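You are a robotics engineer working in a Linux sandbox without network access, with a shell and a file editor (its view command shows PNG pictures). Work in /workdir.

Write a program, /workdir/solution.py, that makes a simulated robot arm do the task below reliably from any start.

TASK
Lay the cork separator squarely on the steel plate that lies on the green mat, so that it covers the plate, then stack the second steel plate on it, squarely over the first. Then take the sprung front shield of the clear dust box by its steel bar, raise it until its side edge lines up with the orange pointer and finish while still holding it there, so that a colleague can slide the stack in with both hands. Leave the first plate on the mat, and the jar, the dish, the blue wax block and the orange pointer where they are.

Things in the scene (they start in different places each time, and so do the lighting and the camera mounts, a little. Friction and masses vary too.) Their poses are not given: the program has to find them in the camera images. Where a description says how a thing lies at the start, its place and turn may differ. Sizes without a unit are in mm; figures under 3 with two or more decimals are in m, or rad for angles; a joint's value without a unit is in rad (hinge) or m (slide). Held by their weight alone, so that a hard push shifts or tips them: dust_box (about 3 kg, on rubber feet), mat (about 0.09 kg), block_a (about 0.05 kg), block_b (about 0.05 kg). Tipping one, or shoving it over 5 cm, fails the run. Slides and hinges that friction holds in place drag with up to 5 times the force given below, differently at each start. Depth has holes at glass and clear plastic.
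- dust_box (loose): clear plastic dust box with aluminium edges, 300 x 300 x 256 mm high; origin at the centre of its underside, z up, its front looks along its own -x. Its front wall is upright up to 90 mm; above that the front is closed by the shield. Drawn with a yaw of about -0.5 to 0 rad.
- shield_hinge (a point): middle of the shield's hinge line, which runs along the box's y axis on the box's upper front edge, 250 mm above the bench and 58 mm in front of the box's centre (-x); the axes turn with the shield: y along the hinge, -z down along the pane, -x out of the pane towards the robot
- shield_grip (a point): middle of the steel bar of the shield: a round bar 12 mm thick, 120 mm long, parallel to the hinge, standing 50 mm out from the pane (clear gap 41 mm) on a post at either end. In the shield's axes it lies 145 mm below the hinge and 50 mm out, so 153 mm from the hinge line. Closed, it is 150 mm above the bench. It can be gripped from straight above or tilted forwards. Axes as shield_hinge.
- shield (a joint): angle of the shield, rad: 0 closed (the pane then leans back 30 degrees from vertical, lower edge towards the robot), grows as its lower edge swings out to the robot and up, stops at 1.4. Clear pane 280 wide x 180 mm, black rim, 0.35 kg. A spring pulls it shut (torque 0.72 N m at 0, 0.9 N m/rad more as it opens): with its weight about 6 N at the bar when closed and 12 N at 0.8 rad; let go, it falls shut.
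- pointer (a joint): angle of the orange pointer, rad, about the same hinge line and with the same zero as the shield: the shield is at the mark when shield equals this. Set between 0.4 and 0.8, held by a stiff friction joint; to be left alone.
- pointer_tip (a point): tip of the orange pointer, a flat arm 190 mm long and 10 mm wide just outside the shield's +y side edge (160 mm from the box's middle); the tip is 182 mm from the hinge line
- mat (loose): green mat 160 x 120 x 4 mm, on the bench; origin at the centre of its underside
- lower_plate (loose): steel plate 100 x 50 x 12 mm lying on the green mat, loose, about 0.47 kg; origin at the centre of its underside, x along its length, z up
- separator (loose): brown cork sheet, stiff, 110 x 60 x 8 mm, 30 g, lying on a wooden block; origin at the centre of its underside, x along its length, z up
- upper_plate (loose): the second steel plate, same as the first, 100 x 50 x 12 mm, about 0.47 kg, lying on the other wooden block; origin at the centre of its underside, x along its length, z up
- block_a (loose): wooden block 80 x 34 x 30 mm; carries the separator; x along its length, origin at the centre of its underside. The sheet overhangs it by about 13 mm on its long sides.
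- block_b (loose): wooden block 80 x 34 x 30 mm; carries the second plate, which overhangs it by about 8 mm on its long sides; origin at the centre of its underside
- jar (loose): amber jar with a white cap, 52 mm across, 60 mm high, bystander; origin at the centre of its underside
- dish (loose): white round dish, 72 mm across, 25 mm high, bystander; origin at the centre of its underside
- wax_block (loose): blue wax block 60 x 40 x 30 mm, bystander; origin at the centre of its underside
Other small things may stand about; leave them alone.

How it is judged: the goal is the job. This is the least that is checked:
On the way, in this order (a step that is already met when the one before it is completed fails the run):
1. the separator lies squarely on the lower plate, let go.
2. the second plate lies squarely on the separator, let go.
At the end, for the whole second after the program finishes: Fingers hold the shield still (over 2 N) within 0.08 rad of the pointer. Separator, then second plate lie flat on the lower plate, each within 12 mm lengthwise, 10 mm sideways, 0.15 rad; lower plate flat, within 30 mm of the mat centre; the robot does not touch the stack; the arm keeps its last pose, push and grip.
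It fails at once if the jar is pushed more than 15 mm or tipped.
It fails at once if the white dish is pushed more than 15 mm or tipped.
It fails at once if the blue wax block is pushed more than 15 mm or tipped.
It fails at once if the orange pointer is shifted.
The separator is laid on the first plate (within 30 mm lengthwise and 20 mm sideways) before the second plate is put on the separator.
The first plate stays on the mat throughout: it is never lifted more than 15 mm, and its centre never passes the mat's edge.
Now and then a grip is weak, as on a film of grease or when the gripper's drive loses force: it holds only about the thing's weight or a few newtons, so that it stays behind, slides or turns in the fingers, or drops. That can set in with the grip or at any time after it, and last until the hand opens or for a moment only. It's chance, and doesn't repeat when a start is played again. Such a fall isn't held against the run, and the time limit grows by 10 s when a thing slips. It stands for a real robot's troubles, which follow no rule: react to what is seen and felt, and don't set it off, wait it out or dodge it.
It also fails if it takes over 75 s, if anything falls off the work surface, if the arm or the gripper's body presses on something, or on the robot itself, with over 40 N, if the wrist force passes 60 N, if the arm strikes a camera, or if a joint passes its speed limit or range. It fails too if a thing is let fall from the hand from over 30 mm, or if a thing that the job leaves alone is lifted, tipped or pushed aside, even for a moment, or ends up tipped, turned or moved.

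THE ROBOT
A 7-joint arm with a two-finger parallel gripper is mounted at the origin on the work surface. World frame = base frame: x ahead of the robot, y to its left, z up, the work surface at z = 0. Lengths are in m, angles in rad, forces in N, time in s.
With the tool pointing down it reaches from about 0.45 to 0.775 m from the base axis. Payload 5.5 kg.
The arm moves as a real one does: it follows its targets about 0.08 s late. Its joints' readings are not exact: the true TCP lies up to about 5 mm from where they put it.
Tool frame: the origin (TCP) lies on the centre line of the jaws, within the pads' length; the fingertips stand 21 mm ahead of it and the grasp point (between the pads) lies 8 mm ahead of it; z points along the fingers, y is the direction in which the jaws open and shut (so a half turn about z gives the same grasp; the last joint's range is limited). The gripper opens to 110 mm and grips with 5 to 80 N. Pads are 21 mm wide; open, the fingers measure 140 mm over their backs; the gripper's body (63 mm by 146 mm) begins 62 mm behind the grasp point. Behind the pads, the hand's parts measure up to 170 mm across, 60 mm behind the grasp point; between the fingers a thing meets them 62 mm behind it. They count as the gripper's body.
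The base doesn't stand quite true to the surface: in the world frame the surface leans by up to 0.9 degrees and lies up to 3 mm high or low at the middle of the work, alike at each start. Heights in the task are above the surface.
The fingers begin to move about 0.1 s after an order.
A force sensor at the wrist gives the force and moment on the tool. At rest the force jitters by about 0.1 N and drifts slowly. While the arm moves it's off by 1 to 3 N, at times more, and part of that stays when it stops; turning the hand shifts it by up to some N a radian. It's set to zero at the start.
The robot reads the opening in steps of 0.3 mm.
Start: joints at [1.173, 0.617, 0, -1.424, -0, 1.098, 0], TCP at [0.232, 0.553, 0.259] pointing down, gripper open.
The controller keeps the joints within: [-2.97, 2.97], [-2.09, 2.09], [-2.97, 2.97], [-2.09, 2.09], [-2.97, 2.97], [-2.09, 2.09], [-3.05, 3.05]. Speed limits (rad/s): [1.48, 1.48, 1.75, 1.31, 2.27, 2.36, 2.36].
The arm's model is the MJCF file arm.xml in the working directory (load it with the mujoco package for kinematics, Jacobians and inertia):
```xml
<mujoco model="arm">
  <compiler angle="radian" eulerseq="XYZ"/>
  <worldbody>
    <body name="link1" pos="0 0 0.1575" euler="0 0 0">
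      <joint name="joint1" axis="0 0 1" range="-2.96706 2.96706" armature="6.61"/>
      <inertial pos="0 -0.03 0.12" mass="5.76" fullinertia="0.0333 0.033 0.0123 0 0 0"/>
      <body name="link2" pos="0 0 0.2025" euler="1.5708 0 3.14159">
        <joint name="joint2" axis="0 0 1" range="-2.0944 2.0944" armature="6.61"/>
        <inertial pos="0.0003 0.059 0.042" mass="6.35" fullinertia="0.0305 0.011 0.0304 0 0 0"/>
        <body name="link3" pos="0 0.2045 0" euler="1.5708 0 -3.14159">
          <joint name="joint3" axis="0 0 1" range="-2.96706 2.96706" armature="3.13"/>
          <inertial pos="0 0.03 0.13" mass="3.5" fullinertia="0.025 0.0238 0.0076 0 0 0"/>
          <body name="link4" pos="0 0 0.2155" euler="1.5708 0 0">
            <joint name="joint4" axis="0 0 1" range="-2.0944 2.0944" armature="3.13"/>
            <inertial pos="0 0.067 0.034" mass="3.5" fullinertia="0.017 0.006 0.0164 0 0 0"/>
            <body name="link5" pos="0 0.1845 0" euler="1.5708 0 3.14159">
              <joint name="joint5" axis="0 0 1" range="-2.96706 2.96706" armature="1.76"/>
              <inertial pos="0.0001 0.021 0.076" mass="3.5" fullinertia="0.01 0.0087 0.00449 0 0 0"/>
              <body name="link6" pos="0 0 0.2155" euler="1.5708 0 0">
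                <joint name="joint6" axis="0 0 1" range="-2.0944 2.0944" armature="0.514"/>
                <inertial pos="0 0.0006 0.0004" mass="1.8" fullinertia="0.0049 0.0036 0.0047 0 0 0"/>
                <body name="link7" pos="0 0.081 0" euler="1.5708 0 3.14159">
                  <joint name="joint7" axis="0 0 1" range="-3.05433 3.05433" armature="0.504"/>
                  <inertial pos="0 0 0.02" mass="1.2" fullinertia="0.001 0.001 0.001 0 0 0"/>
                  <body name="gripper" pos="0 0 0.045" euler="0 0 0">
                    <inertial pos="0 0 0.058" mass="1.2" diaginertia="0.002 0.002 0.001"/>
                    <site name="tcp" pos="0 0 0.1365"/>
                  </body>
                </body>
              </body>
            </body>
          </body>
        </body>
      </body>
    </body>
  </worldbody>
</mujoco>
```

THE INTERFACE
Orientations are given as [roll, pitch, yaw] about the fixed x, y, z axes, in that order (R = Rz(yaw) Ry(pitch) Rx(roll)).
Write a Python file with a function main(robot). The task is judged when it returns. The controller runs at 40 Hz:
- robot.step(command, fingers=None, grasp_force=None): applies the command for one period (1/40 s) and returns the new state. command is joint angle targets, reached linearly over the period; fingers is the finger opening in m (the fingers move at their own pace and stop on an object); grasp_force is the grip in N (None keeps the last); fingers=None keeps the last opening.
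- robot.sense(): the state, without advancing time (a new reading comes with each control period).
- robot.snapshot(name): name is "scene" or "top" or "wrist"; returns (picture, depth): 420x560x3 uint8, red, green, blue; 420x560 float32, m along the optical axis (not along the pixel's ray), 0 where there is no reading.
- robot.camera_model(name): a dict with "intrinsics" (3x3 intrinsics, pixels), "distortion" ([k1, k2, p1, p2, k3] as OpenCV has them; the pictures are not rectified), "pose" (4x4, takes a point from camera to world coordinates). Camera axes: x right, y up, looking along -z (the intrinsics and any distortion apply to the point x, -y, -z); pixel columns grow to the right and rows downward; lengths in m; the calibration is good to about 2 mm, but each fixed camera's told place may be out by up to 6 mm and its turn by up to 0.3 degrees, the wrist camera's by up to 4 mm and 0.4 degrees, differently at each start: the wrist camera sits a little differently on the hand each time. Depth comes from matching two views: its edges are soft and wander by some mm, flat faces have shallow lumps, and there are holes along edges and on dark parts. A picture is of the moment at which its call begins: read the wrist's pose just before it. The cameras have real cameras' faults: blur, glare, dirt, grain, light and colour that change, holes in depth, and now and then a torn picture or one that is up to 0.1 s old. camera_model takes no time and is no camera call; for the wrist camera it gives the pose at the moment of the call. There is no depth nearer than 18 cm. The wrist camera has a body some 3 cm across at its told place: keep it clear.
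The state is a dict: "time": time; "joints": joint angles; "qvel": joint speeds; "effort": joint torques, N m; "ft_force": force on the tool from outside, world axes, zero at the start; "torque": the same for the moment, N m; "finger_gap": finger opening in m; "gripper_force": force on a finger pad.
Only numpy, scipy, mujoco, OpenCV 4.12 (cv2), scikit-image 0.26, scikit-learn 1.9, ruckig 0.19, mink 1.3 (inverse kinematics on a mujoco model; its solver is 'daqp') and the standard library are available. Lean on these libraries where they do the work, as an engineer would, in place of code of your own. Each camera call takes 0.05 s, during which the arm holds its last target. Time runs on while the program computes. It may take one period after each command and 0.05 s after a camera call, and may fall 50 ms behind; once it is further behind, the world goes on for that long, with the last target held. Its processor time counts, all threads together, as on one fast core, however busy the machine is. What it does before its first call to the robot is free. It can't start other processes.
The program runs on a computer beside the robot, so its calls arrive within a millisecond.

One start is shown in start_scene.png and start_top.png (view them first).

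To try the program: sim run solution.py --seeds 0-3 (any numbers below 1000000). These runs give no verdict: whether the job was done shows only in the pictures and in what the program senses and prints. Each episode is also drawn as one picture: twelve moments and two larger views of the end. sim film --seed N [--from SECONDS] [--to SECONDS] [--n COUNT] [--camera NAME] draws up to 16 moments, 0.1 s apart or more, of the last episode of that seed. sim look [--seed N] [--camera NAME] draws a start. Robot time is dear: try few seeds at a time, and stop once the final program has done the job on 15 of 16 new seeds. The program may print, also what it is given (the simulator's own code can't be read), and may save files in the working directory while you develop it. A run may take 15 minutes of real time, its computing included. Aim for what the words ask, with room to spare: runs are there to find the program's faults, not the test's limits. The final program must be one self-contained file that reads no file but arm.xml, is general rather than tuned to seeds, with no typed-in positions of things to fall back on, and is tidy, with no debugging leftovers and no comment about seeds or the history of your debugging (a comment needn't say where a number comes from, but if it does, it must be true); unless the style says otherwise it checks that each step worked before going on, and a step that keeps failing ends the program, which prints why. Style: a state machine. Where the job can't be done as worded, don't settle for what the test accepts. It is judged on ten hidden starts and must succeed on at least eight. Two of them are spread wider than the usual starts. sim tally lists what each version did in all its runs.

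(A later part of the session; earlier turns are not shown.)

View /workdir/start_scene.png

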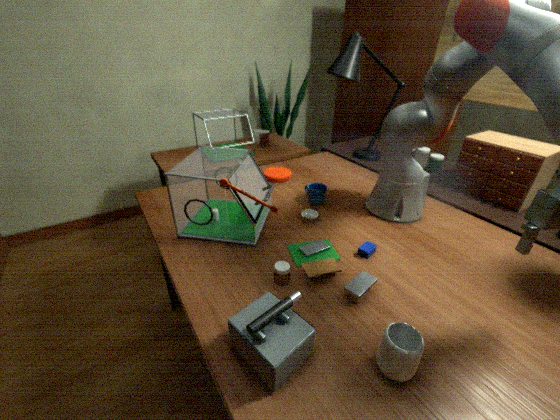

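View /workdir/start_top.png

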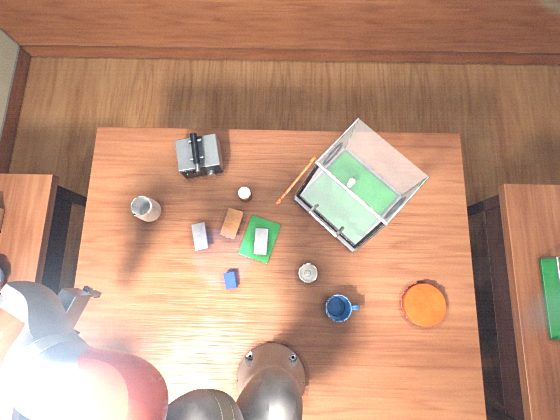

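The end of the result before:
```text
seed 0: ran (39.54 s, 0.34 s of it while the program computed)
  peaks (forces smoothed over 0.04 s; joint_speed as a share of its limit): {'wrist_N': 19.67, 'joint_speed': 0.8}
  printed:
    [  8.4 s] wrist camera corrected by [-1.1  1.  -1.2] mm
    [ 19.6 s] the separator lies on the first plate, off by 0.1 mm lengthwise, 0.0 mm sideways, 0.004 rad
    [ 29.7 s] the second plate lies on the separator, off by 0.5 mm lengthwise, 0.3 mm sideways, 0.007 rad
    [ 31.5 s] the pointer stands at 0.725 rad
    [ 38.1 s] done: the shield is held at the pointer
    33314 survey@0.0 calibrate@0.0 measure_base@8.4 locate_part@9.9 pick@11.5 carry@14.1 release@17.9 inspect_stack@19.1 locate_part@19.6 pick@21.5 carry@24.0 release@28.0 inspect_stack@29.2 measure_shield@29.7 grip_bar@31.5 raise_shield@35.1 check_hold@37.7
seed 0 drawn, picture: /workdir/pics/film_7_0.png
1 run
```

View /workdir/pics/film_7_0.png

```bash
cd /workdir; python -c "import matplotlib; print(matplotlib.__version__)"; cat > dev/tr.py <<'E'
import sys,pickle,numpy as np,mujoco
np.set_printoptions(precision=2,suppress=True,linewidth=200)
o=pickle.load(open(f'data/r_{sys.argv[1]}.pkl','rb'));a,b,n=float(sys.argv[2]),float(sys.argv[3]),int(sys.argv[4])
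m=mujoco.MjModel.from_xml_path('arm.xml');d=mujoco.MjData(m)
def fk(q): d.qpos[:]=q;mujoco.mj_kinematics(m,d);return d.site_xpos[0].copy(),d.site_xmat[0].reshape(3,3).copy()
for st,q,k in [x for x in o['log'] if a<=x[0]['time']<=b][::n]:
    p,R=fk(st['joints']);pt,_=fk(q)
    print('%.2f'%st['time'],p*1000,'lag',(pt-p)*1000,'F',st['ft_force'],'Ft',st['ft_force']@R,'M',st['torque']@R,'gap %.1f gf %.1f'%(st['finger_gap']*1000,st['gripper_force']),k or '')
E
python dev/tr.py 33314 6.6 7.8 2; echo; python dev/tr.py 33314 23 28.6 4; echo;  python dev/tr.py 33314 34 39 4
```

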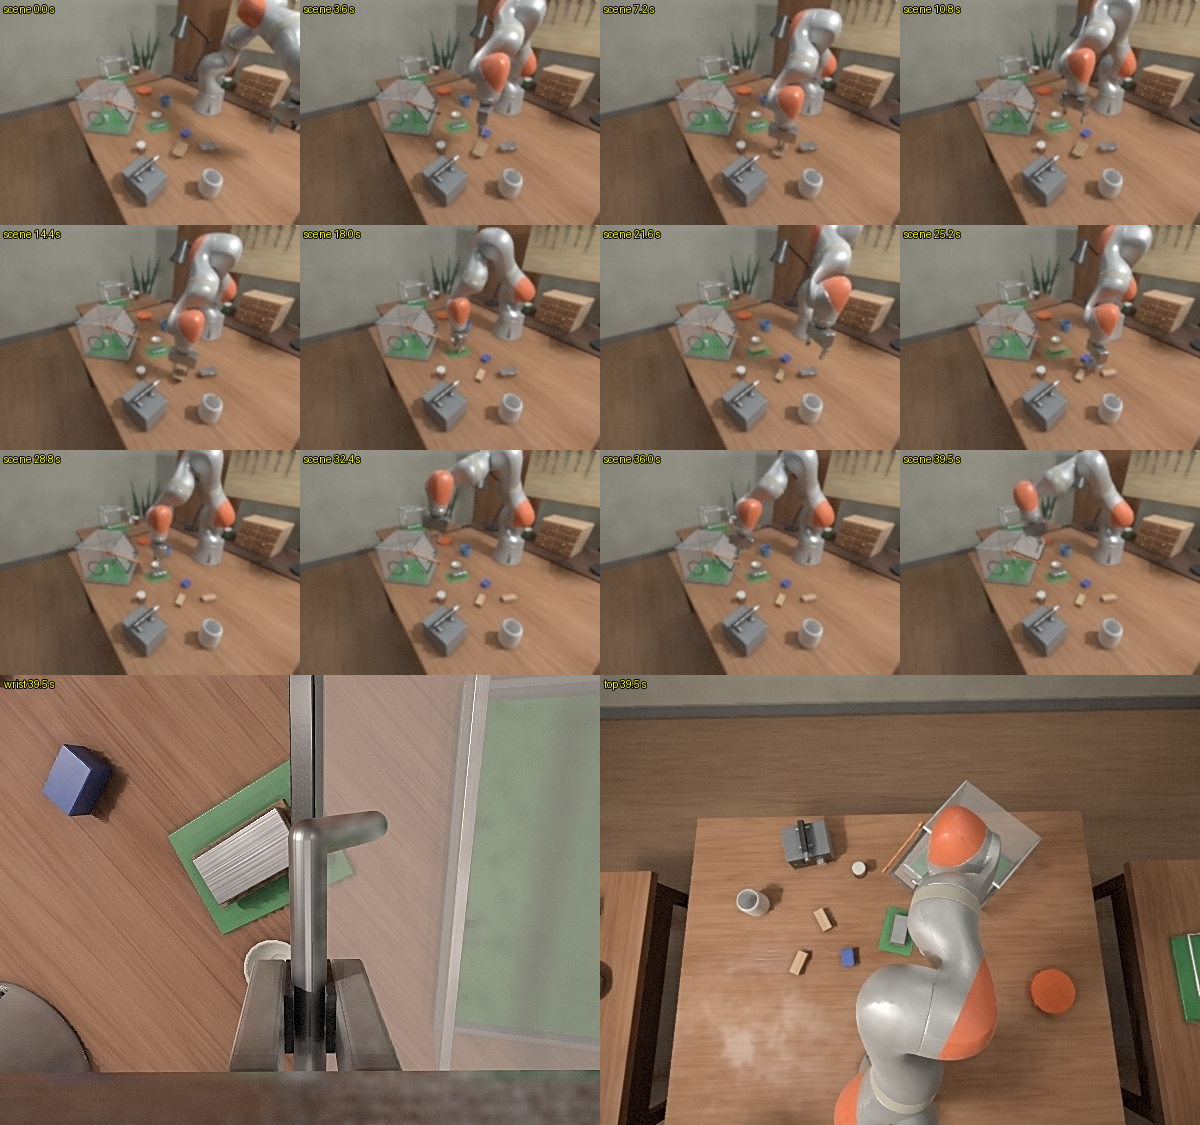

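```text
6.62 [538.9  247.25  73.21] lag [-0.    0.01 -0.89] F [ 4.73 -2.34  0.02] Ft [-2.93 -4.39 -0.06] M [ 0.18 -0.1  -0.04] gap 9.9 gf 0.0 
6.67 [538.89 247.26  72.61] lag [-0.    0.01 -0.89] F [ 5.06 -2.56 -0.05] Ft [-3.1  -4.75  0.01] M [ 0.17 -0.1  -0.04] gap 9.9 gf 0.0 
6.72 [538.89 247.27  72.01] lag [-0.    0.01 -0.9 ] F [ 4.91 -2.61  0.19] Ft [-2.95 -4.71 -0.22] M [ 0.17 -0.1  -0.04] gap 9.9 gf 0.0 
6.77 [538.89 247.27  71.41] lag [-0.    0.01 -0.89] F [ 4.73 -2.58 -0.1 ] Ft [-2.81 -4.6   0.07] M [ 0.17 -0.11 -0.04] gap 9.9 gf 0.0 
6.82 [538.89 247.28  70.81] lag [ 0.    0.01 -0.89] F [ 4.78 -2.51 -0.2 ] Ft [-2.88 -4.57  0.16] M [ 0.17 -0.1  -0.04] gap 9.9 gf 0.0 
6.87 [538.89 247.28  70.2 ] lag [-0.    0.01 -0.89] F [ 4.7  -2.38  0.2 ] Ft [-2.88 -4.4  -0.24] M [ 0.17 -0.1  -0.04] gap 9.9 gf 0.0 
6.92 [538.88 247.29  69.61] lag [ 0.    0.01 -0.89] F [ 4.39 -2.4   0.26] Ft [-2.6  -4.27 -0.3 ] M [ 0.17 -0.1  -0.04] gap 9.9 gf 0.0 
6.97 [538.89 247.29  69.01] lag [-0.01  0.01 -0.9 ] F [ 4.56 -2.54  0.16] Ft [-2.67 -4.48 -0.19] M [ 0.17 -0.1  -0.04] gap 9.9 gf 0.0 
7.02 [538.89 247.3   68.41] lag [-0.01  0.01 -0.9 ] F [ 4.6  -2.53  0.11] Ft [-2.72 -4.49 -0.15] M [ 0.17 -0.09 -0.04] gap 9.9 gf 0.0 
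7.07 [538.88 247.31  67.81] lag [-0.    0.01 -0.89] F [ 4.58 -2.56  0.15] Ft [-2.68 -4.51 -0.18] M [ 0.17 -0.09 -0.04] gap 9.9 gf 0.0 
7.12 [538.88 247.31  67.21] lag [-0.    0.01 -0.89] F [ 4.6  -2.33  0.2 ] Ft [-2.81 -4.32 -0.23] M [ 0.18 -0.09 -0.04] gap 9.9 gf 0.0 
7.17 [538.88 247.31  66.61] lag [-0.01  0.01 -0.89] F [ 4.76 -2.18  0.51] Ft [-3.03 -4.26 -0.55] M [ 0.17 -0.09 -0.04] gap 9.9 gf 0.0 
7.22 [538.88 247.32  66.01] lag [-0.    0.01 -0.89] F [ 4.66 -2.25  0.04] Ft [-2.91 -4.28 -0.07] M [ 0.18 -0.1  -0.05] gap 9.9 gf 0.0 
7.27 [538.88 247.34  65.41] lag [-0.   0.  -0.9] F [ 4.61 -2.25 -0.1 ] Ft [-2.86 -4.26  0.07] M [ 0.18 -0.1  -0.04] gap 9.9 gf 0.0 
7.32 [538.88 247.34  64.81] lag [-0.01  0.01 -0.9 ] F [ 4.98 -2.54 -0.03] Ft [-3.04 -4.69 -0.  ] M [ 0.18 -0.11 -0.04] gap 9.9 gf 0.0 
7.37 [538.88 247.35  64.21] lag [-0.   0.  -0.9] F [ 4.9  -2.5  -0.01] Ft [-2.99 -4.62 -0.02] M [ 0.18 -0.1  -0.03] gap 9.9 gf 0.0 
7.42 [538.88 247.35  63.61] lag [-0.    0.01 -0.89] F [ 4.59 -2.55 -0.01] Ft [-2.7  -4.5  -0.02] M [ 0.19 -0.09 -0.04] gap 9.9 gf 0.0 
7.47 [538.91 247.36  63.2 ] lag [-0.03 -0.01  0.12] F [-0.96 -5.65 25.18] Ft [  3.57  -4.17 -25.24] M [ 0.08  1.19 -0.04] gap 9.9 gf 12.8 
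7.52 [538.88 247.35  63.35] lag [-0.  0.  0.] F [ 2.45 -3.95  8.45] Ft [-0.18 -4.56 -8.49] M [ 0.14  0.43 -0.04] gap 9.9 gf 4.2 
7.57 [538.91 247.36  63.45] lag [-0.02 -0.03  0.71] F [ 4.49 -2.89  1.34] Ft [-2.44 -4.74 -1.38] M [ 0.17  0.01 -0.04] gap 9.9 gf 0.8 
7.62 [538.86 247.31  63.95] lag [ 0.06 -0.05  3.25] F [ 5.   -2.56 -1.59] Ft [-3.05 -4.73  1.55] M [ 0.19 -0.11 -0.05] gap 9.9 gf 0.0 
7.67 [538.77 247.19  66.  ] lag [ 0.21 -0.07  7.19] F [ 4.51 -2.41 -3.04] Ft [-2.69 -4.37  3.01] M [ 0.18 -0.11 -0.04] gap 9.9 gf 0.0 
7.72 [538.72 247.06  70.58] lag [ 0.36 -0.16 11.61] F [ 4.72 -2.09 -3.11] Ft [-3.04 -4.2   3.07] M [ 0.17 -0.1  -0.04] gap 9.9 gf 0.0 
7.77 [538.76 246.88  78.08] lag [ 0.46 -0.27 16.11] F [ 4.35 -2.08 -2.86] Ft [-2.72 -4.    2.83] M [ 0.17 -0.11 -0.04] gap 9.9 gf 0.0 

23.02 [394.06 325.61  82.45] lag [-0.05  0.01 -2.32] F [ 6.68 -9.74  1.06] Ft [-9.86 -6.47 -1.18] M [ 0.25 -0.37 -0.12] gap 74.0 gf 0.0 
23.12 [394.05 325.65  79.11] lag [-0.04  0.02 -2.98] F [ 6.77 -9.75  0.31] Ft [-9.95 -6.46 -0.43] M [ 0.25 -0.36 -0.11] gap 74.0 gf 0.0 
23.22 [394.02 325.69  75.12] lag [-0.01  0.03 -2.99] F [ 6.73 -9.69  0.21] Ft [-9.89 -6.42 -0.33] M [ 0.24 -0.35 -0.11] gap 74.0 gf 0.0 
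23.32 [394.03 325.73  71.11] lag [-0.01  0.05 -2.98] F [ 6.99 -9.77 -0.  ] Ft [-10.16  -6.39  -0.12] M [ 0.24 -0.35 -0.11] gap 74.0 gf 0.0 
23.42 [394.02 325.8   67.11] lag [ 0.    0.03 -2.98] F [ 6.95 -9.66  0.23] Ft [-10.09  -6.31  -0.35] M [ 0.24 -0.36 -0.11] gap 74.0 gf 0.0 
23.52 [394.02 325.86  63.11] lag [ 0.01  0.03 -2.96] F [ 6.84 -9.21 -0.  ] Ft [-9.81 -5.94 -0.11] M [ 0.25 -0.35 -0.12] gap 74.0 gf 0.0 
23.62 [393.99 325.89  59.5 ] lag [ 0.04  0.02 -1.19] F [  7.11 -10.08  -0.85] Ft [-10.4   -6.66   0.72] M [ 0.25 -0.37 -0.12] gap 74.0 gf 0.0 
23.72 [393.99 325.87  58.34] lag [ 0.05  0.04 -0.03] F [  6.73 -10.04   0.12] Ft [-10.02  -6.75  -0.25] M [ 0.26 -0.36 -0.12] gap 74.0 gf 0.0 
23.82 [394.03 325.9   58.29] lag [0.01 0.01 0.01] F [  6.85 -10.17   0.08] Ft [-10.19  -6.82  -0.21] M [ 0.25 -0.37 -0.12] gap 74.0 gf 0.0 
23.92 [394.02 325.9   58.3 ] lag [0.02 0.01 0.01] F [ 7.44 -6.36  1.06] Ft [-9.29 -3.05 -1.13] M [ 0.01  0.02 -0.03] gap 49.7 gf 60.2 
24.02 [394.03 325.91  58.31] lag [ 0.01  0.   -0.  ] F [  6.63 -10.21   0.26] Ft [-9.99 -6.94 -0.39] M [ 0.28 -0.35 -0.11] gap 49.4 gf 60.0 
24.12 [394.01 325.89  58.33] lag [0.02 0.01 0.54] F [ 7.29 -9.68 -3.19] Ft [-10.42  -6.25   3.07] M [ 0.17 -0.41 -0.11] gap 49.4 gf 60.0 
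24.22 [393.84 325.75  60.  ] lag [0.16 0.08 4.79] F [ 7.21 -9.88 -5.77] Ft [-10.44  -6.48   5.65] M [ 0.25 -0.36 -0.12] gap 49.4 gf 60.0 
24.32 [393.78 325.62  67.39] lag [0.18 0.07 7.78] F [  6.59 -10.12  -4.67] Ft [-9.95 -6.93  4.55] M [ 0.25 -0.36 -0.12] gap 49.4 gf 60.0 
24.42 [393.89 325.6   77.17] lag [0.03 0.01 5.19] F [  6.93 -10.12  -2.61] Ft [-10.25  -6.78   2.48] M [ 0.24 -0.36 -0.11] gap 49.4 gf 60.0 
24.52 [393.98 325.62  82.56] lag [-0.05 -0.02  0.89] F [  6.67 -10.11  -2.77] Ft [-10.01  -6.87   2.64] M [ 0.23 -0.36 -0.12] gap 49.4 gf 60.0 
24.62 [393.89 325.56  83.36] lag [0.03 0.03 0.09] F [ 6.89 -9.43 -4.21] Ft [-9.96 -6.17  4.1 ] M [ 0.24 -0.35 -0.11] gap 49.4 gf 60.0 
24.72 [393.93 325.43  83.36] lag [ 1.   -0.88  0.09] F [ 6.09 -9.23 -4.49] Ft [-9.15 -6.3   4.37] M [ 0.21 -0.3  -0.11] gap 49.4 gf 60.0 
24.82 [396.07 323.21  83.32] lag [ 4.79 -4.93  0.07] F [ 4.96 -8.22 -4.81] Ft [-7.72 -5.8   4.71] M [ 0.16 -0.19 -0.11] gap 49.4 gf 60.0 
24.92 [403.44 315.33  83.26] lag [ 8.79 -9.75  0.03] F [ 5.68 -7.87 -4.62] Ft [-8.23 -5.23  4.52] M [ 0.15 -0.18 -0.11] gap 49.4 gf 60.0 
25.02 [416.02 300.99  83.14] lag [ 12.01 -14.78  -0.03] F [ 5.36 -8.84 -4.72] Ft [-8.26 -6.3   4.61] M [ 0.14 -0.21 -0.11] gap 49.4 gf 60.0 
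25.12 [432.51 280.14  82.96] lag [ 12.91 -18.27  -0.07] F [ 6.44 -8.81 -5.15] Ft [-9.21 -5.96  5.04] M [ 0.15 -0.31 -0.11] gap 49.4 gf 60.0 
25.22 [449.44 255.45  82.72] lag [ 11.41 -19.04  -0.09] F [  8.54 -10.57  -3.28] Ft [-11.71  -6.96   3.15] M [ 0.21 -0.4  -0.12] gap 49.4 gf 60.0 
25.32 [464.31 229.79  82.46] lag [  9.67 -19.46  -0.1 ] F [  7.06 -10.16  -4.15] Ft [-10.08  -7.25   4.04] M [ 0.21 -0.39 -0.11] gap 49.4 gf 60.0 
25.42 [476.86 203.51  82.19] lag [  7.95 -19.93  -0.11] F [ 7.2  -8.04 -4.74] Ft [-9.42 -5.34  4.65] M [ 0.21 -0.39 -0.11] gap 49.4 gf 60.0 
25.52 [487.1  176.59  81.9 ] lag [  6.23 -20.41  -0.12] F [  8.42 -10.35  -5.58] Ft [-11.21  -7.32   5.47] M [ 0.22 -0.38 -0.11] gap 49.4 gf 60.0 
25.62 [495.02 149.02  81.59] lag [  4.52 -20.88  -0.13] F [ 7.99 -9.54 -4.53] Ft [-10.44  -6.84   4.43] M [ 0.22 -0.38 -0.11] gap 49.4 gf 60.0 
25.72 [500.62 120.82  81.26] lag [  2.82 -21.36  -0.14] F [ 6.42 -8.23 -4.4 ] Ft [-8.46 -6.17  4.31] M [ 0.21 -0.38 -0.12] gap 49.4 gf 60.0 
25.82 [503.96  91.97  80.92] lag [  1.08 -21.84  -0.16] F [ 7.08 -9.16 -4.59] Ft [-9.25 -7.03  4.5 ] M [ 0.22 -0.37 -0.1 ] gap 49.4 gf 60.0 
25.92 [504.96  62.46  80.56] lag [ -0.64 -22.31  -0.17] F [ 7.87 -8.43 -4.61] Ft [-9.73 -6.24  4.53] M [ 0.23 -0.37 -0.11] gap 49.4 gf 60.0 
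26.02 [503.7   32.5   80.19] lag [ -2.16 -21.25  -0.17] F [ 6.89 -9.81 -3.98] Ft [-9.04 -7.93  3.88] M [ 0.29 -0.37 -0.11] gap 49.4 gf 60.0 
26.12 [500.62   5.15  79.83] lag [ -2.55 -16.08  -0.11] F [  7.95 -11.63  -4.04] Ft [-10.42  -9.52   3.93] M [ 0.44 -0.36 -0.1 ] gap 49.4 gf 60.0 
26.22 [497.23 -14.96  79.56] lag [ -1.93 -10.02  -0.02] F [  6.29 -10.23  -5.17] Ft [-8.43 -8.6   5.07] M [ 0.44 -0.33 -0.11] gap 49.4 gf 60.0 
26.32 [494.85 -26.87  79.42] lag [-0.79 -3.83  0.03] F [  6.69 -11.09  -4.57] Ft [-8.99 -9.37  4.46] M [ 0.46 -0.33 -0.1 ] gap 49.4 gf 60.0 
26.42 [493.91 -30.91  79.36] lag [ 0.05 -0.23  0.1 ] F [ 6.88 -9.78 -4.26] Ft [-8.88 -8.06  4.16] M [ 0.36 -0.31 -0.1 ] gap 49.4 gf 60.0 
26.52 [493.84 -31.18  79.35] lag [0.12 0.05 0.1 ] F [ 6.85 -8.44 -4.3 ] Ft [-8.55 -6.76  4.22] M [ 0.26 -0.3  -0.1 ] gap 49.4 gf 60.0 
26.62 [493.85 -31.13  79.35] lag [0.11 0.   0.08] F [ 6.92 -8.53 -4.4 ] Ft [-8.64 -6.84  4.32] M [ 0.26 -0.31 -0.1 ] gap 49.4 gf 60.0 
26.72 [493.89 -31.1   78.95] lag [ 0.08 -0.02 -1.95] F [ 6.85 -8.63 -3.31] Ft [-8.59 -6.93  3.23] M [ 0.26 -0.3  -0.1 ] gap 49.4 gf 60.0 
26.82 [493.96 -31.1   75.35] lag [ 0.02  0.07 -4.2 ] F [ 6.43 -8.76 -3.7 ] Ft [-8.21 -7.16  3.62] M [ 0.26 -0.32 -0.11] gap 49.4 gf 60.0 
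26.92 [493.92 -31.    69.53] lag [ 0.1   0.04 -4.38] F [ 7.01 -8.1  -4.51] Ft [-8.63 -6.4   4.43] M [ 0.26 -0.31 -0.1 ] gap 49.4 gf 60.0 
27.02 [493.91 -30.92  63.53] lag [ 0.12  0.04 -4.38] F [ 7.1  -8.99 -4.02] Ft [-8.92 -7.24  3.94] M [ 0.26 -0.31 -0.1 ] gap 49.4 gf 60.0 
27.12 [493.92 -30.85  57.65] lag [ 0.14  0.02 -3.2 ] F [ 7.7  -8.1  -5.35] Ft [-9.3  -6.25  5.28] M [ 0.26 -0.31 -0.1 ] gap 49.4 gf 60.0 
27.22 [493.83 -30.8   54.23] lag [ 0.23 -0.02 -0.31] F [ 6.91 -8.37 -5.23] Ft [-8.6  -6.69  5.15] M [ 0.26 -0.31 -0.1 ] gap 49.4 gf 60.0 
27.32 [493.89 -30.81  53.79] lag [ 0.17 -0.01  0.12] F [ 7.23 -8.26 -4.47] Ft [-8.88 -6.5   4.39] M [ 0.26 -0.32 -0.1 ] gap 49.4 gf 60.0 
27.42 [493.93 -30.81  53.81] lag [ 0.12 -0.01  0.09] F [ 7.21 -8.33 -4.18] Ft [-8.88 -6.57  4.11] M [ 0.25 -0.32 -0.1 ] gap 49.4 gf 60.0 
27.52 [493.96 -30.8   53.56] lag [ 0.1  -0.01 -0.54] F [ 7.41 -8.08 -3.93] Ft [-9.02 -6.28  3.86] M [ 0.25 -0.32 -0.1 ] gap 49.4 gf 60.0 
27.62 [493.95 -30.8   52.67] lag [ 0.11 -0.   -0.65] F [ 7.11 -8.16 -4.17] Ft [-8.74 -6.43  4.09] M [ 0.25 -0.32 -0.1 ] gap 49.4 gf 60.0 
27.72 [493.95 -30.78  51.67] lag [ 0.12 -0.   -0.65] F [ 7.07 -8.24 -4.53] Ft [-8.72 -6.52  4.45] M [ 0.25 -0.31 -0.1 ] gap 49.4 gf 60.0 
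27.82 [493.95 -30.77  50.66] lag [ 0.12 -0.   -0.64] F [ 7.1  -8.37 -4.29] Ft [-8.78 -6.64  4.21] M [ 0.25 -0.31 -0.1 ] gap 49.4 gf 60.0 
27.92 [493.96 -30.76  49.66] lag [ 0.12  0.01 -0.64] F [ 7.14 -8.61 -4.27] Ft [-8.87 -6.86  4.19] M [ 0.26 -0.3  -0.1 ] gap 49.4 gf 60.0 
28.02 [493.98 -30.76  48.82] lag [-0.02  0.01  0.11] F [ 0.5  -7.69 26.76] Ft [ -2.22  -7.04 -26.85] M [ 0.78  0.99 -0.08] gap 49.4 gf 60.0 
28.12 [493.92 -30.77  48.98] lag [ 0.04  0.02 -0.05] F [ 4.99 -8.57  4.66] Ft [-6.77 -7.19 -4.75] M [ 0.52  0.03 -0.1 ] gap 49.4 gf 60.0 
28.22 [493.97 -30.75  48.94] lag [-0.01  0.   -0.01] F [ 6.85 -8.35 -0.02] Ft [-8.53 -6.62 -0.06] M [ 0.25 -0.31 -0.1 ] gap 68.7 gf 0.0 
28.32 [493.96 -30.74  48.93] lag [-0.   -0.    0.03] F [ 6.86 -8.34 -0.02] Ft [-8.54 -6.61 -0.06] M [ 0.26 -0.3  -0.1 ] gap 73.4 gf 0.0 
28.42 [493.89 -30.75  49.53] lag [ 0.05 -0.05  3.27] F [ 6.57 -8.47 -0.96] Ft [-8.28 -6.81  0.88] M [ 0.25 -0.31 -0.1 ] gap 74.0 gf 0.0 
28.52 [493.68 -30.81  56.26] lag [ 0.19 -0.17 11.54] F [ 6.31 -9.48 -3.15] Ft [-8.25 -7.88  3.06] M [ 0.25 -0.31 -0.1 ] gap 74.0 gf 0.0 

34.02 [ 588.22 -132.81  181.01] lag [ 1.42 -1.27 -4.04] F [ 2.87 -1.37  0.48] Ft [-0.98 -2.94  0.88] M [-0.55 -0.03 -0.02] gap 40.0 gf 0.0 
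34.12 [ 590.14 -134.53  175.59] lag [ 1.42 -1.27 -4.04] F [ 3.3  -1.26 -0.18] Ft [-1.34 -2.87  1.59] M [-0.55 -0.03 -0.02] gap 40.0 gf 0.0 
34.22 [ 592.06 -136.25  170.17] lag [ 1.42 -1.27 -4.04] F [ 2.82 -1.38 -0.85] Ft [-0.92 -2.33  2.07] M [-0.55 -0.03 -0.02] gap 40.0 gf 0.0 
34.32 [ 593.99 -137.97  164.75] lag [ 1.42 -1.28 -4.04] F [ 3.34 -1.47 -1.27] Ft [-1.2  -2.55  2.64] M [-0.55 -0.04 -0.02] gap 40.0 gf 0.0 
34.42 [ 595.86 -139.69  159.41] lag [ 1.14 -0.99 -3.2 ] F [ 2.92 -1.79 -0.7 ] Ft [-0.69 -2.72  2.08] M [-0.53 -0.03 -0.02] gap 40.0 gf 0.0 
34.52 [ 596.96 -140.76  156.  ] lag [ 0.27 -0.13 -0.46] F [ 3.7  -1.23 -0.89] Ft [-1.62 -2.8   2.35] M [-0.55 -0.03 -0.02] gap 40.0 gf 0.0 
34.62 [ 597.19 -140.89  155.51] lag [0.05 0.   0.03] F [ 3.23 -1.22 -0.33] Ft [-1.32 -2.73  1.68] M [-0.55 -0.04 -0.02] gap 40.0 gf 0.0 
34.72 [ 597.23 -140.89  155.53] lag [0.01 0.01 0.01] F [ 3.2  -1.23 -0.07] Ft [-1.29 -2.83  1.44] M [-0.54 -0.03 -0.02] gap 40.0 gf 0.0 
34.82 [ 597.24 -140.89  155.54] lag [-0.  0.  0.] F [ 3.16 -1.23 -0.22] Ft [-1.26 -2.74  1.56] M [-0.55 -0.03 -0.03] gap 40.0 gf 0.0 
34.92 [ 597.24 -140.88  155.54] lag [-0. -0. -0.] F [ 3.27 -1.17 -0.2 ] Ft [-1.39 -2.78  1.57] M [-0.54 -0.03 -0.02] gap 22.9 gf 0.0 
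35.02 [ 597.12 -140.77  155.43] lag [ 0.11 -0.11  0.11] F [ 1.64  0.32 -1.14] Ft [-1.34 -0.38  1.47] M [-0.98 -0.04 -0.25] gap 10.8 gf 70.0 
35.12 [ 597.1  -140.72  155.41] lag [ 0.16 -0.18  0.15] F [ 1.59  0.84 -1.24] Ft [-1.69  0.01  1.39] M [-1.06 -0.07 -0.26] gap 10.8 gf 70.0 
35.22 [ 597.11 -140.73  155.41] lag [ 0.13 -0.15  0.17] F [ 0.98  1.17 -1.39] Ft [-1.51  0.68  1.23] M [-1.14 -0.07 -0.24] gap 10.8 gf 70.0 
35.32 [ 597.05 -140.68  155.51] lag [-0.09  0.06  0.57] F [ 3.04 -0.17 -3.76] Ft [-1.91 -0.48  4.41] M [-0.91 -0.15 -0.24] gap 10.8 gf 70.0 
35.42 [ 596.64 -140.31  156.21] lag [-0.51  0.46  1.31] F [ 5.32 -1.87 -6.85] Ft [-2.2  -1.76  8.41] M [-0.66 -0.25 -0.25] gap 10.8 gf 70.0 
35.52 [ 595.67 -139.46  157.89] lag [-0.89  0.86  2.05] F [ 5.53 -1.88 -6.63] Ft [-2.34 -2.12  8.25] M [-0.61 -0.26 -0.25] gap 10.8 gf 70.0 
35.62 [ 594.18 -138.15  160.57] lag [-1.23  1.23  2.83] F [ 5.31 -1.46 -6.85] Ft [-2.5  -1.8   8.23] M [-0.58 -0.26 -0.25] gap 10.8 gf 70.0 
35.72 [ 592.21 -136.42  164.29] lag [-1.5   1.55  3.64] F [ 5.14 -0.93 -7.46] Ft [-2.76 -1.37  8.57] M [-0.53 -0.26 -0.26] gap 10.8 gf 70.0 
35.82 [ 589.92 -134.37  168.99] lag [-1.55  1.63  4.09] F [ 5.11 -0.73 -8.16] Ft [-2.88 -1.31  9.13] M [-0.55 -0.23 -0.26] gap 10.8 gf 70.0 
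35.92 [ 587.56 -132.37  174.15] lag [-1.41  1.62  4.23] F [ 4.11 -1.88 -7.19] Ft [-1.36 -2.01  8.14] M [-0.42 -0.05 -0.26] gap 10.8 gf 70.0 
36.02 [ 585.36 -130.43  179.46] lag [-1.27  1.51  4.34] F [ 3.74 -2.44 -7.34] Ft [-0.7  -2.41  8.22] M [-0.33  0.06 -0.27] gap 10.8 gf 70.0 
36.12 [ 583.32 -128.62  184.88] lag [-1.13  1.39  4.44] F [ 2.8  -2.49 -7.73] Ft [-0.02 -2.02  8.35] M [-0.26  0.16 -0.27] gap 10.8 gf 70.0 
36.22 [ 581.43 -126.96  190.4 ] lag [-0.98  1.26  4.54] F [ 2.02 -2.88 -8.5 ] Ft [ 0.81 -1.93  8.96] M [-0.21  0.24 -0.27] gap 10.8 gf 70.0 
36.32 [ 579.71 -125.45  196.01] lag [-0.83  1.13  4.63] F [ 2.28 -2.9  -8.51] Ft [ 0.65 -2.48  8.92] M [-0.17  0.33 -0.26] gap 10.8 gf 70.0 
36.42 [ 578.14 -124.1   201.71] lag [-0.66  1.    4.72] F [ 0.59 -1.46 -8.96] Ft [ 0.76 -0.59  9.05] M [-0.14  0.41 -0.26] gap 10.8 gf 70.0 
36.52 [ 576.75 -122.89  207.48] lag [-0.51  0.86  4.79] F [ 1.76 -2.24 -9.37] Ft [ 0.53 -2.32  9.5 ] M [-0.12  0.48 -0.26] gap 10.8 gf 70.0 
36.62 [ 575.53 -121.84  213.33] lag [-0.35  0.71  4.86] F [-0.15 -0.88 -9.02] Ft [ 0.85 -0.37  9.02] M [-0.11  0.52 -0.25] gap 10.8 gf 70.0 
36.72 [ 574.48 -120.96  219.24] lag [-0.2   0.56  4.92] F [-0.77 -1.34 -9.54] Ft [ 1.61 -0.61  9.51] M [-0.1   0.55 -0.24] gap 10.8 gf 70.0 
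36.82 [ 573.68 -120.22  225.22] lag [-0.11  0.39  4.94] F [-0.09 -1.26 -9.25] Ft [ 1.08 -1.41  9.16] M [ 0.05  0.47 -0.24] gap 10.8 gf 70.0 
36.92 [ 573.04 -119.7   231.25] lag [-0.01  0.29  4.95] F [ 0.3  -0.57 -9.48] Ft [ 0.31 -1.61  9.35] M [ 0.23  0.52 -0.23] gap 10.8 gf 70.0 
37.02 [ 572.57 -119.36  237.3 ] lag [0.09 0.19 4.94] F [ 0.74 -1.24 -9.06] Ft [ 0.5  -2.7   8.76] M [ 0.38  0.55 -0.24] gap 10.8 gf 70.0 
37.12 [ 572.29 -119.19  243.27] lag [0.19 0.09 4.53] F [-0.28 -1.78 -8.9 ] Ft [ 1.59 -2.64  8.54] M [ 0.56  0.57 -0.24] gap 10.8 gf 70.0 
37.22 [ 572.21 -119.19  248.51] lag [0.24 0.05 3.68] F [ 0.24 -2.42 -8.47] Ft [ 1.69 -3.64  7.85] M [ 0.72  0.6  -0.22] gap 10.8 gf 70.0 
37.32 [ 572.21 -119.26  252.59] lag [0.27 0.04 2.78] F [ 0.1  -2.05 -8.9 ] Ft [ 1.53 -3.6   8.25] M [ 0.82  0.61 -0.22] gap 10.8 gf 70.0 
37.42 [ 572.26 -119.35  255.45] lag [0.26 0.06 1.88] F [ 0.44 -1.7  -8.77] Ft [ 1.04 -3.73  8.06] M [ 0.92  0.61 -0.22] gap 10.8 gf 70.0 
37.52 [ 572.3  -119.42  257.1 ] lag [0.24 0.09 0.99] F [ 0.21 -2.14 -8.97] Ft [ 1.52 -4.    8.17] M [ 0.95  0.61 -0.21] gap 10.8 gf 70.0 
37.62 [ 572.31 -119.44  257.64] lag [0.24 0.11 0.49] F [ 0.16 -1.92 -9.19] Ft [ 1.39 -3.92  8.41] M [ 0.98  0.62 -0.21] gap 10.8 gf 70.0 
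37.72 [ 572.29 -119.42  257.71] lag [0.26 0.09 0.43] F [-0.03 -1.86 -9.12] Ft [ 1.48 -3.72  8.41] M [ 0.97  0.62 -0.21] gap 10.8 gf 70.0 
37.82 [ 572.28 -119.42  257.72] lag [0.26 0.09 0.41] F [-0.05 -1.96 -9.13] Ft [ 1.56 -3.77  8.4 ] M [ 0.97  0.64 -0.21] gap 10.8 gf 70.0 
37.92 [ 572.28 -119.42  257.72] lag [0.27 0.09 0.41] F [-0.25 -1.96 -9.05] Ft [ 1.7  -3.62  8.35] M [ 0.98  0.65 -0.22] gap 10.8 gf 70.0 
38.02 [ 572.28 -119.42  257.72] lag [0.27 0.09 0.41] F [-0.24 -2.05 -9.14] Ft [ 1.76 -3.71  8.42] M [ 0.96  0.67 -0.22] gap 10.8 gf 70.0 
Traceback (most recent call last):
  File "<string>", line 1, in <module>
    import matplotlib; print(matplotlib.__version__)
    ^^^^^^^^^^^^^^^^^
ModuleNotFoundError: No module named 'matplotlib'
```

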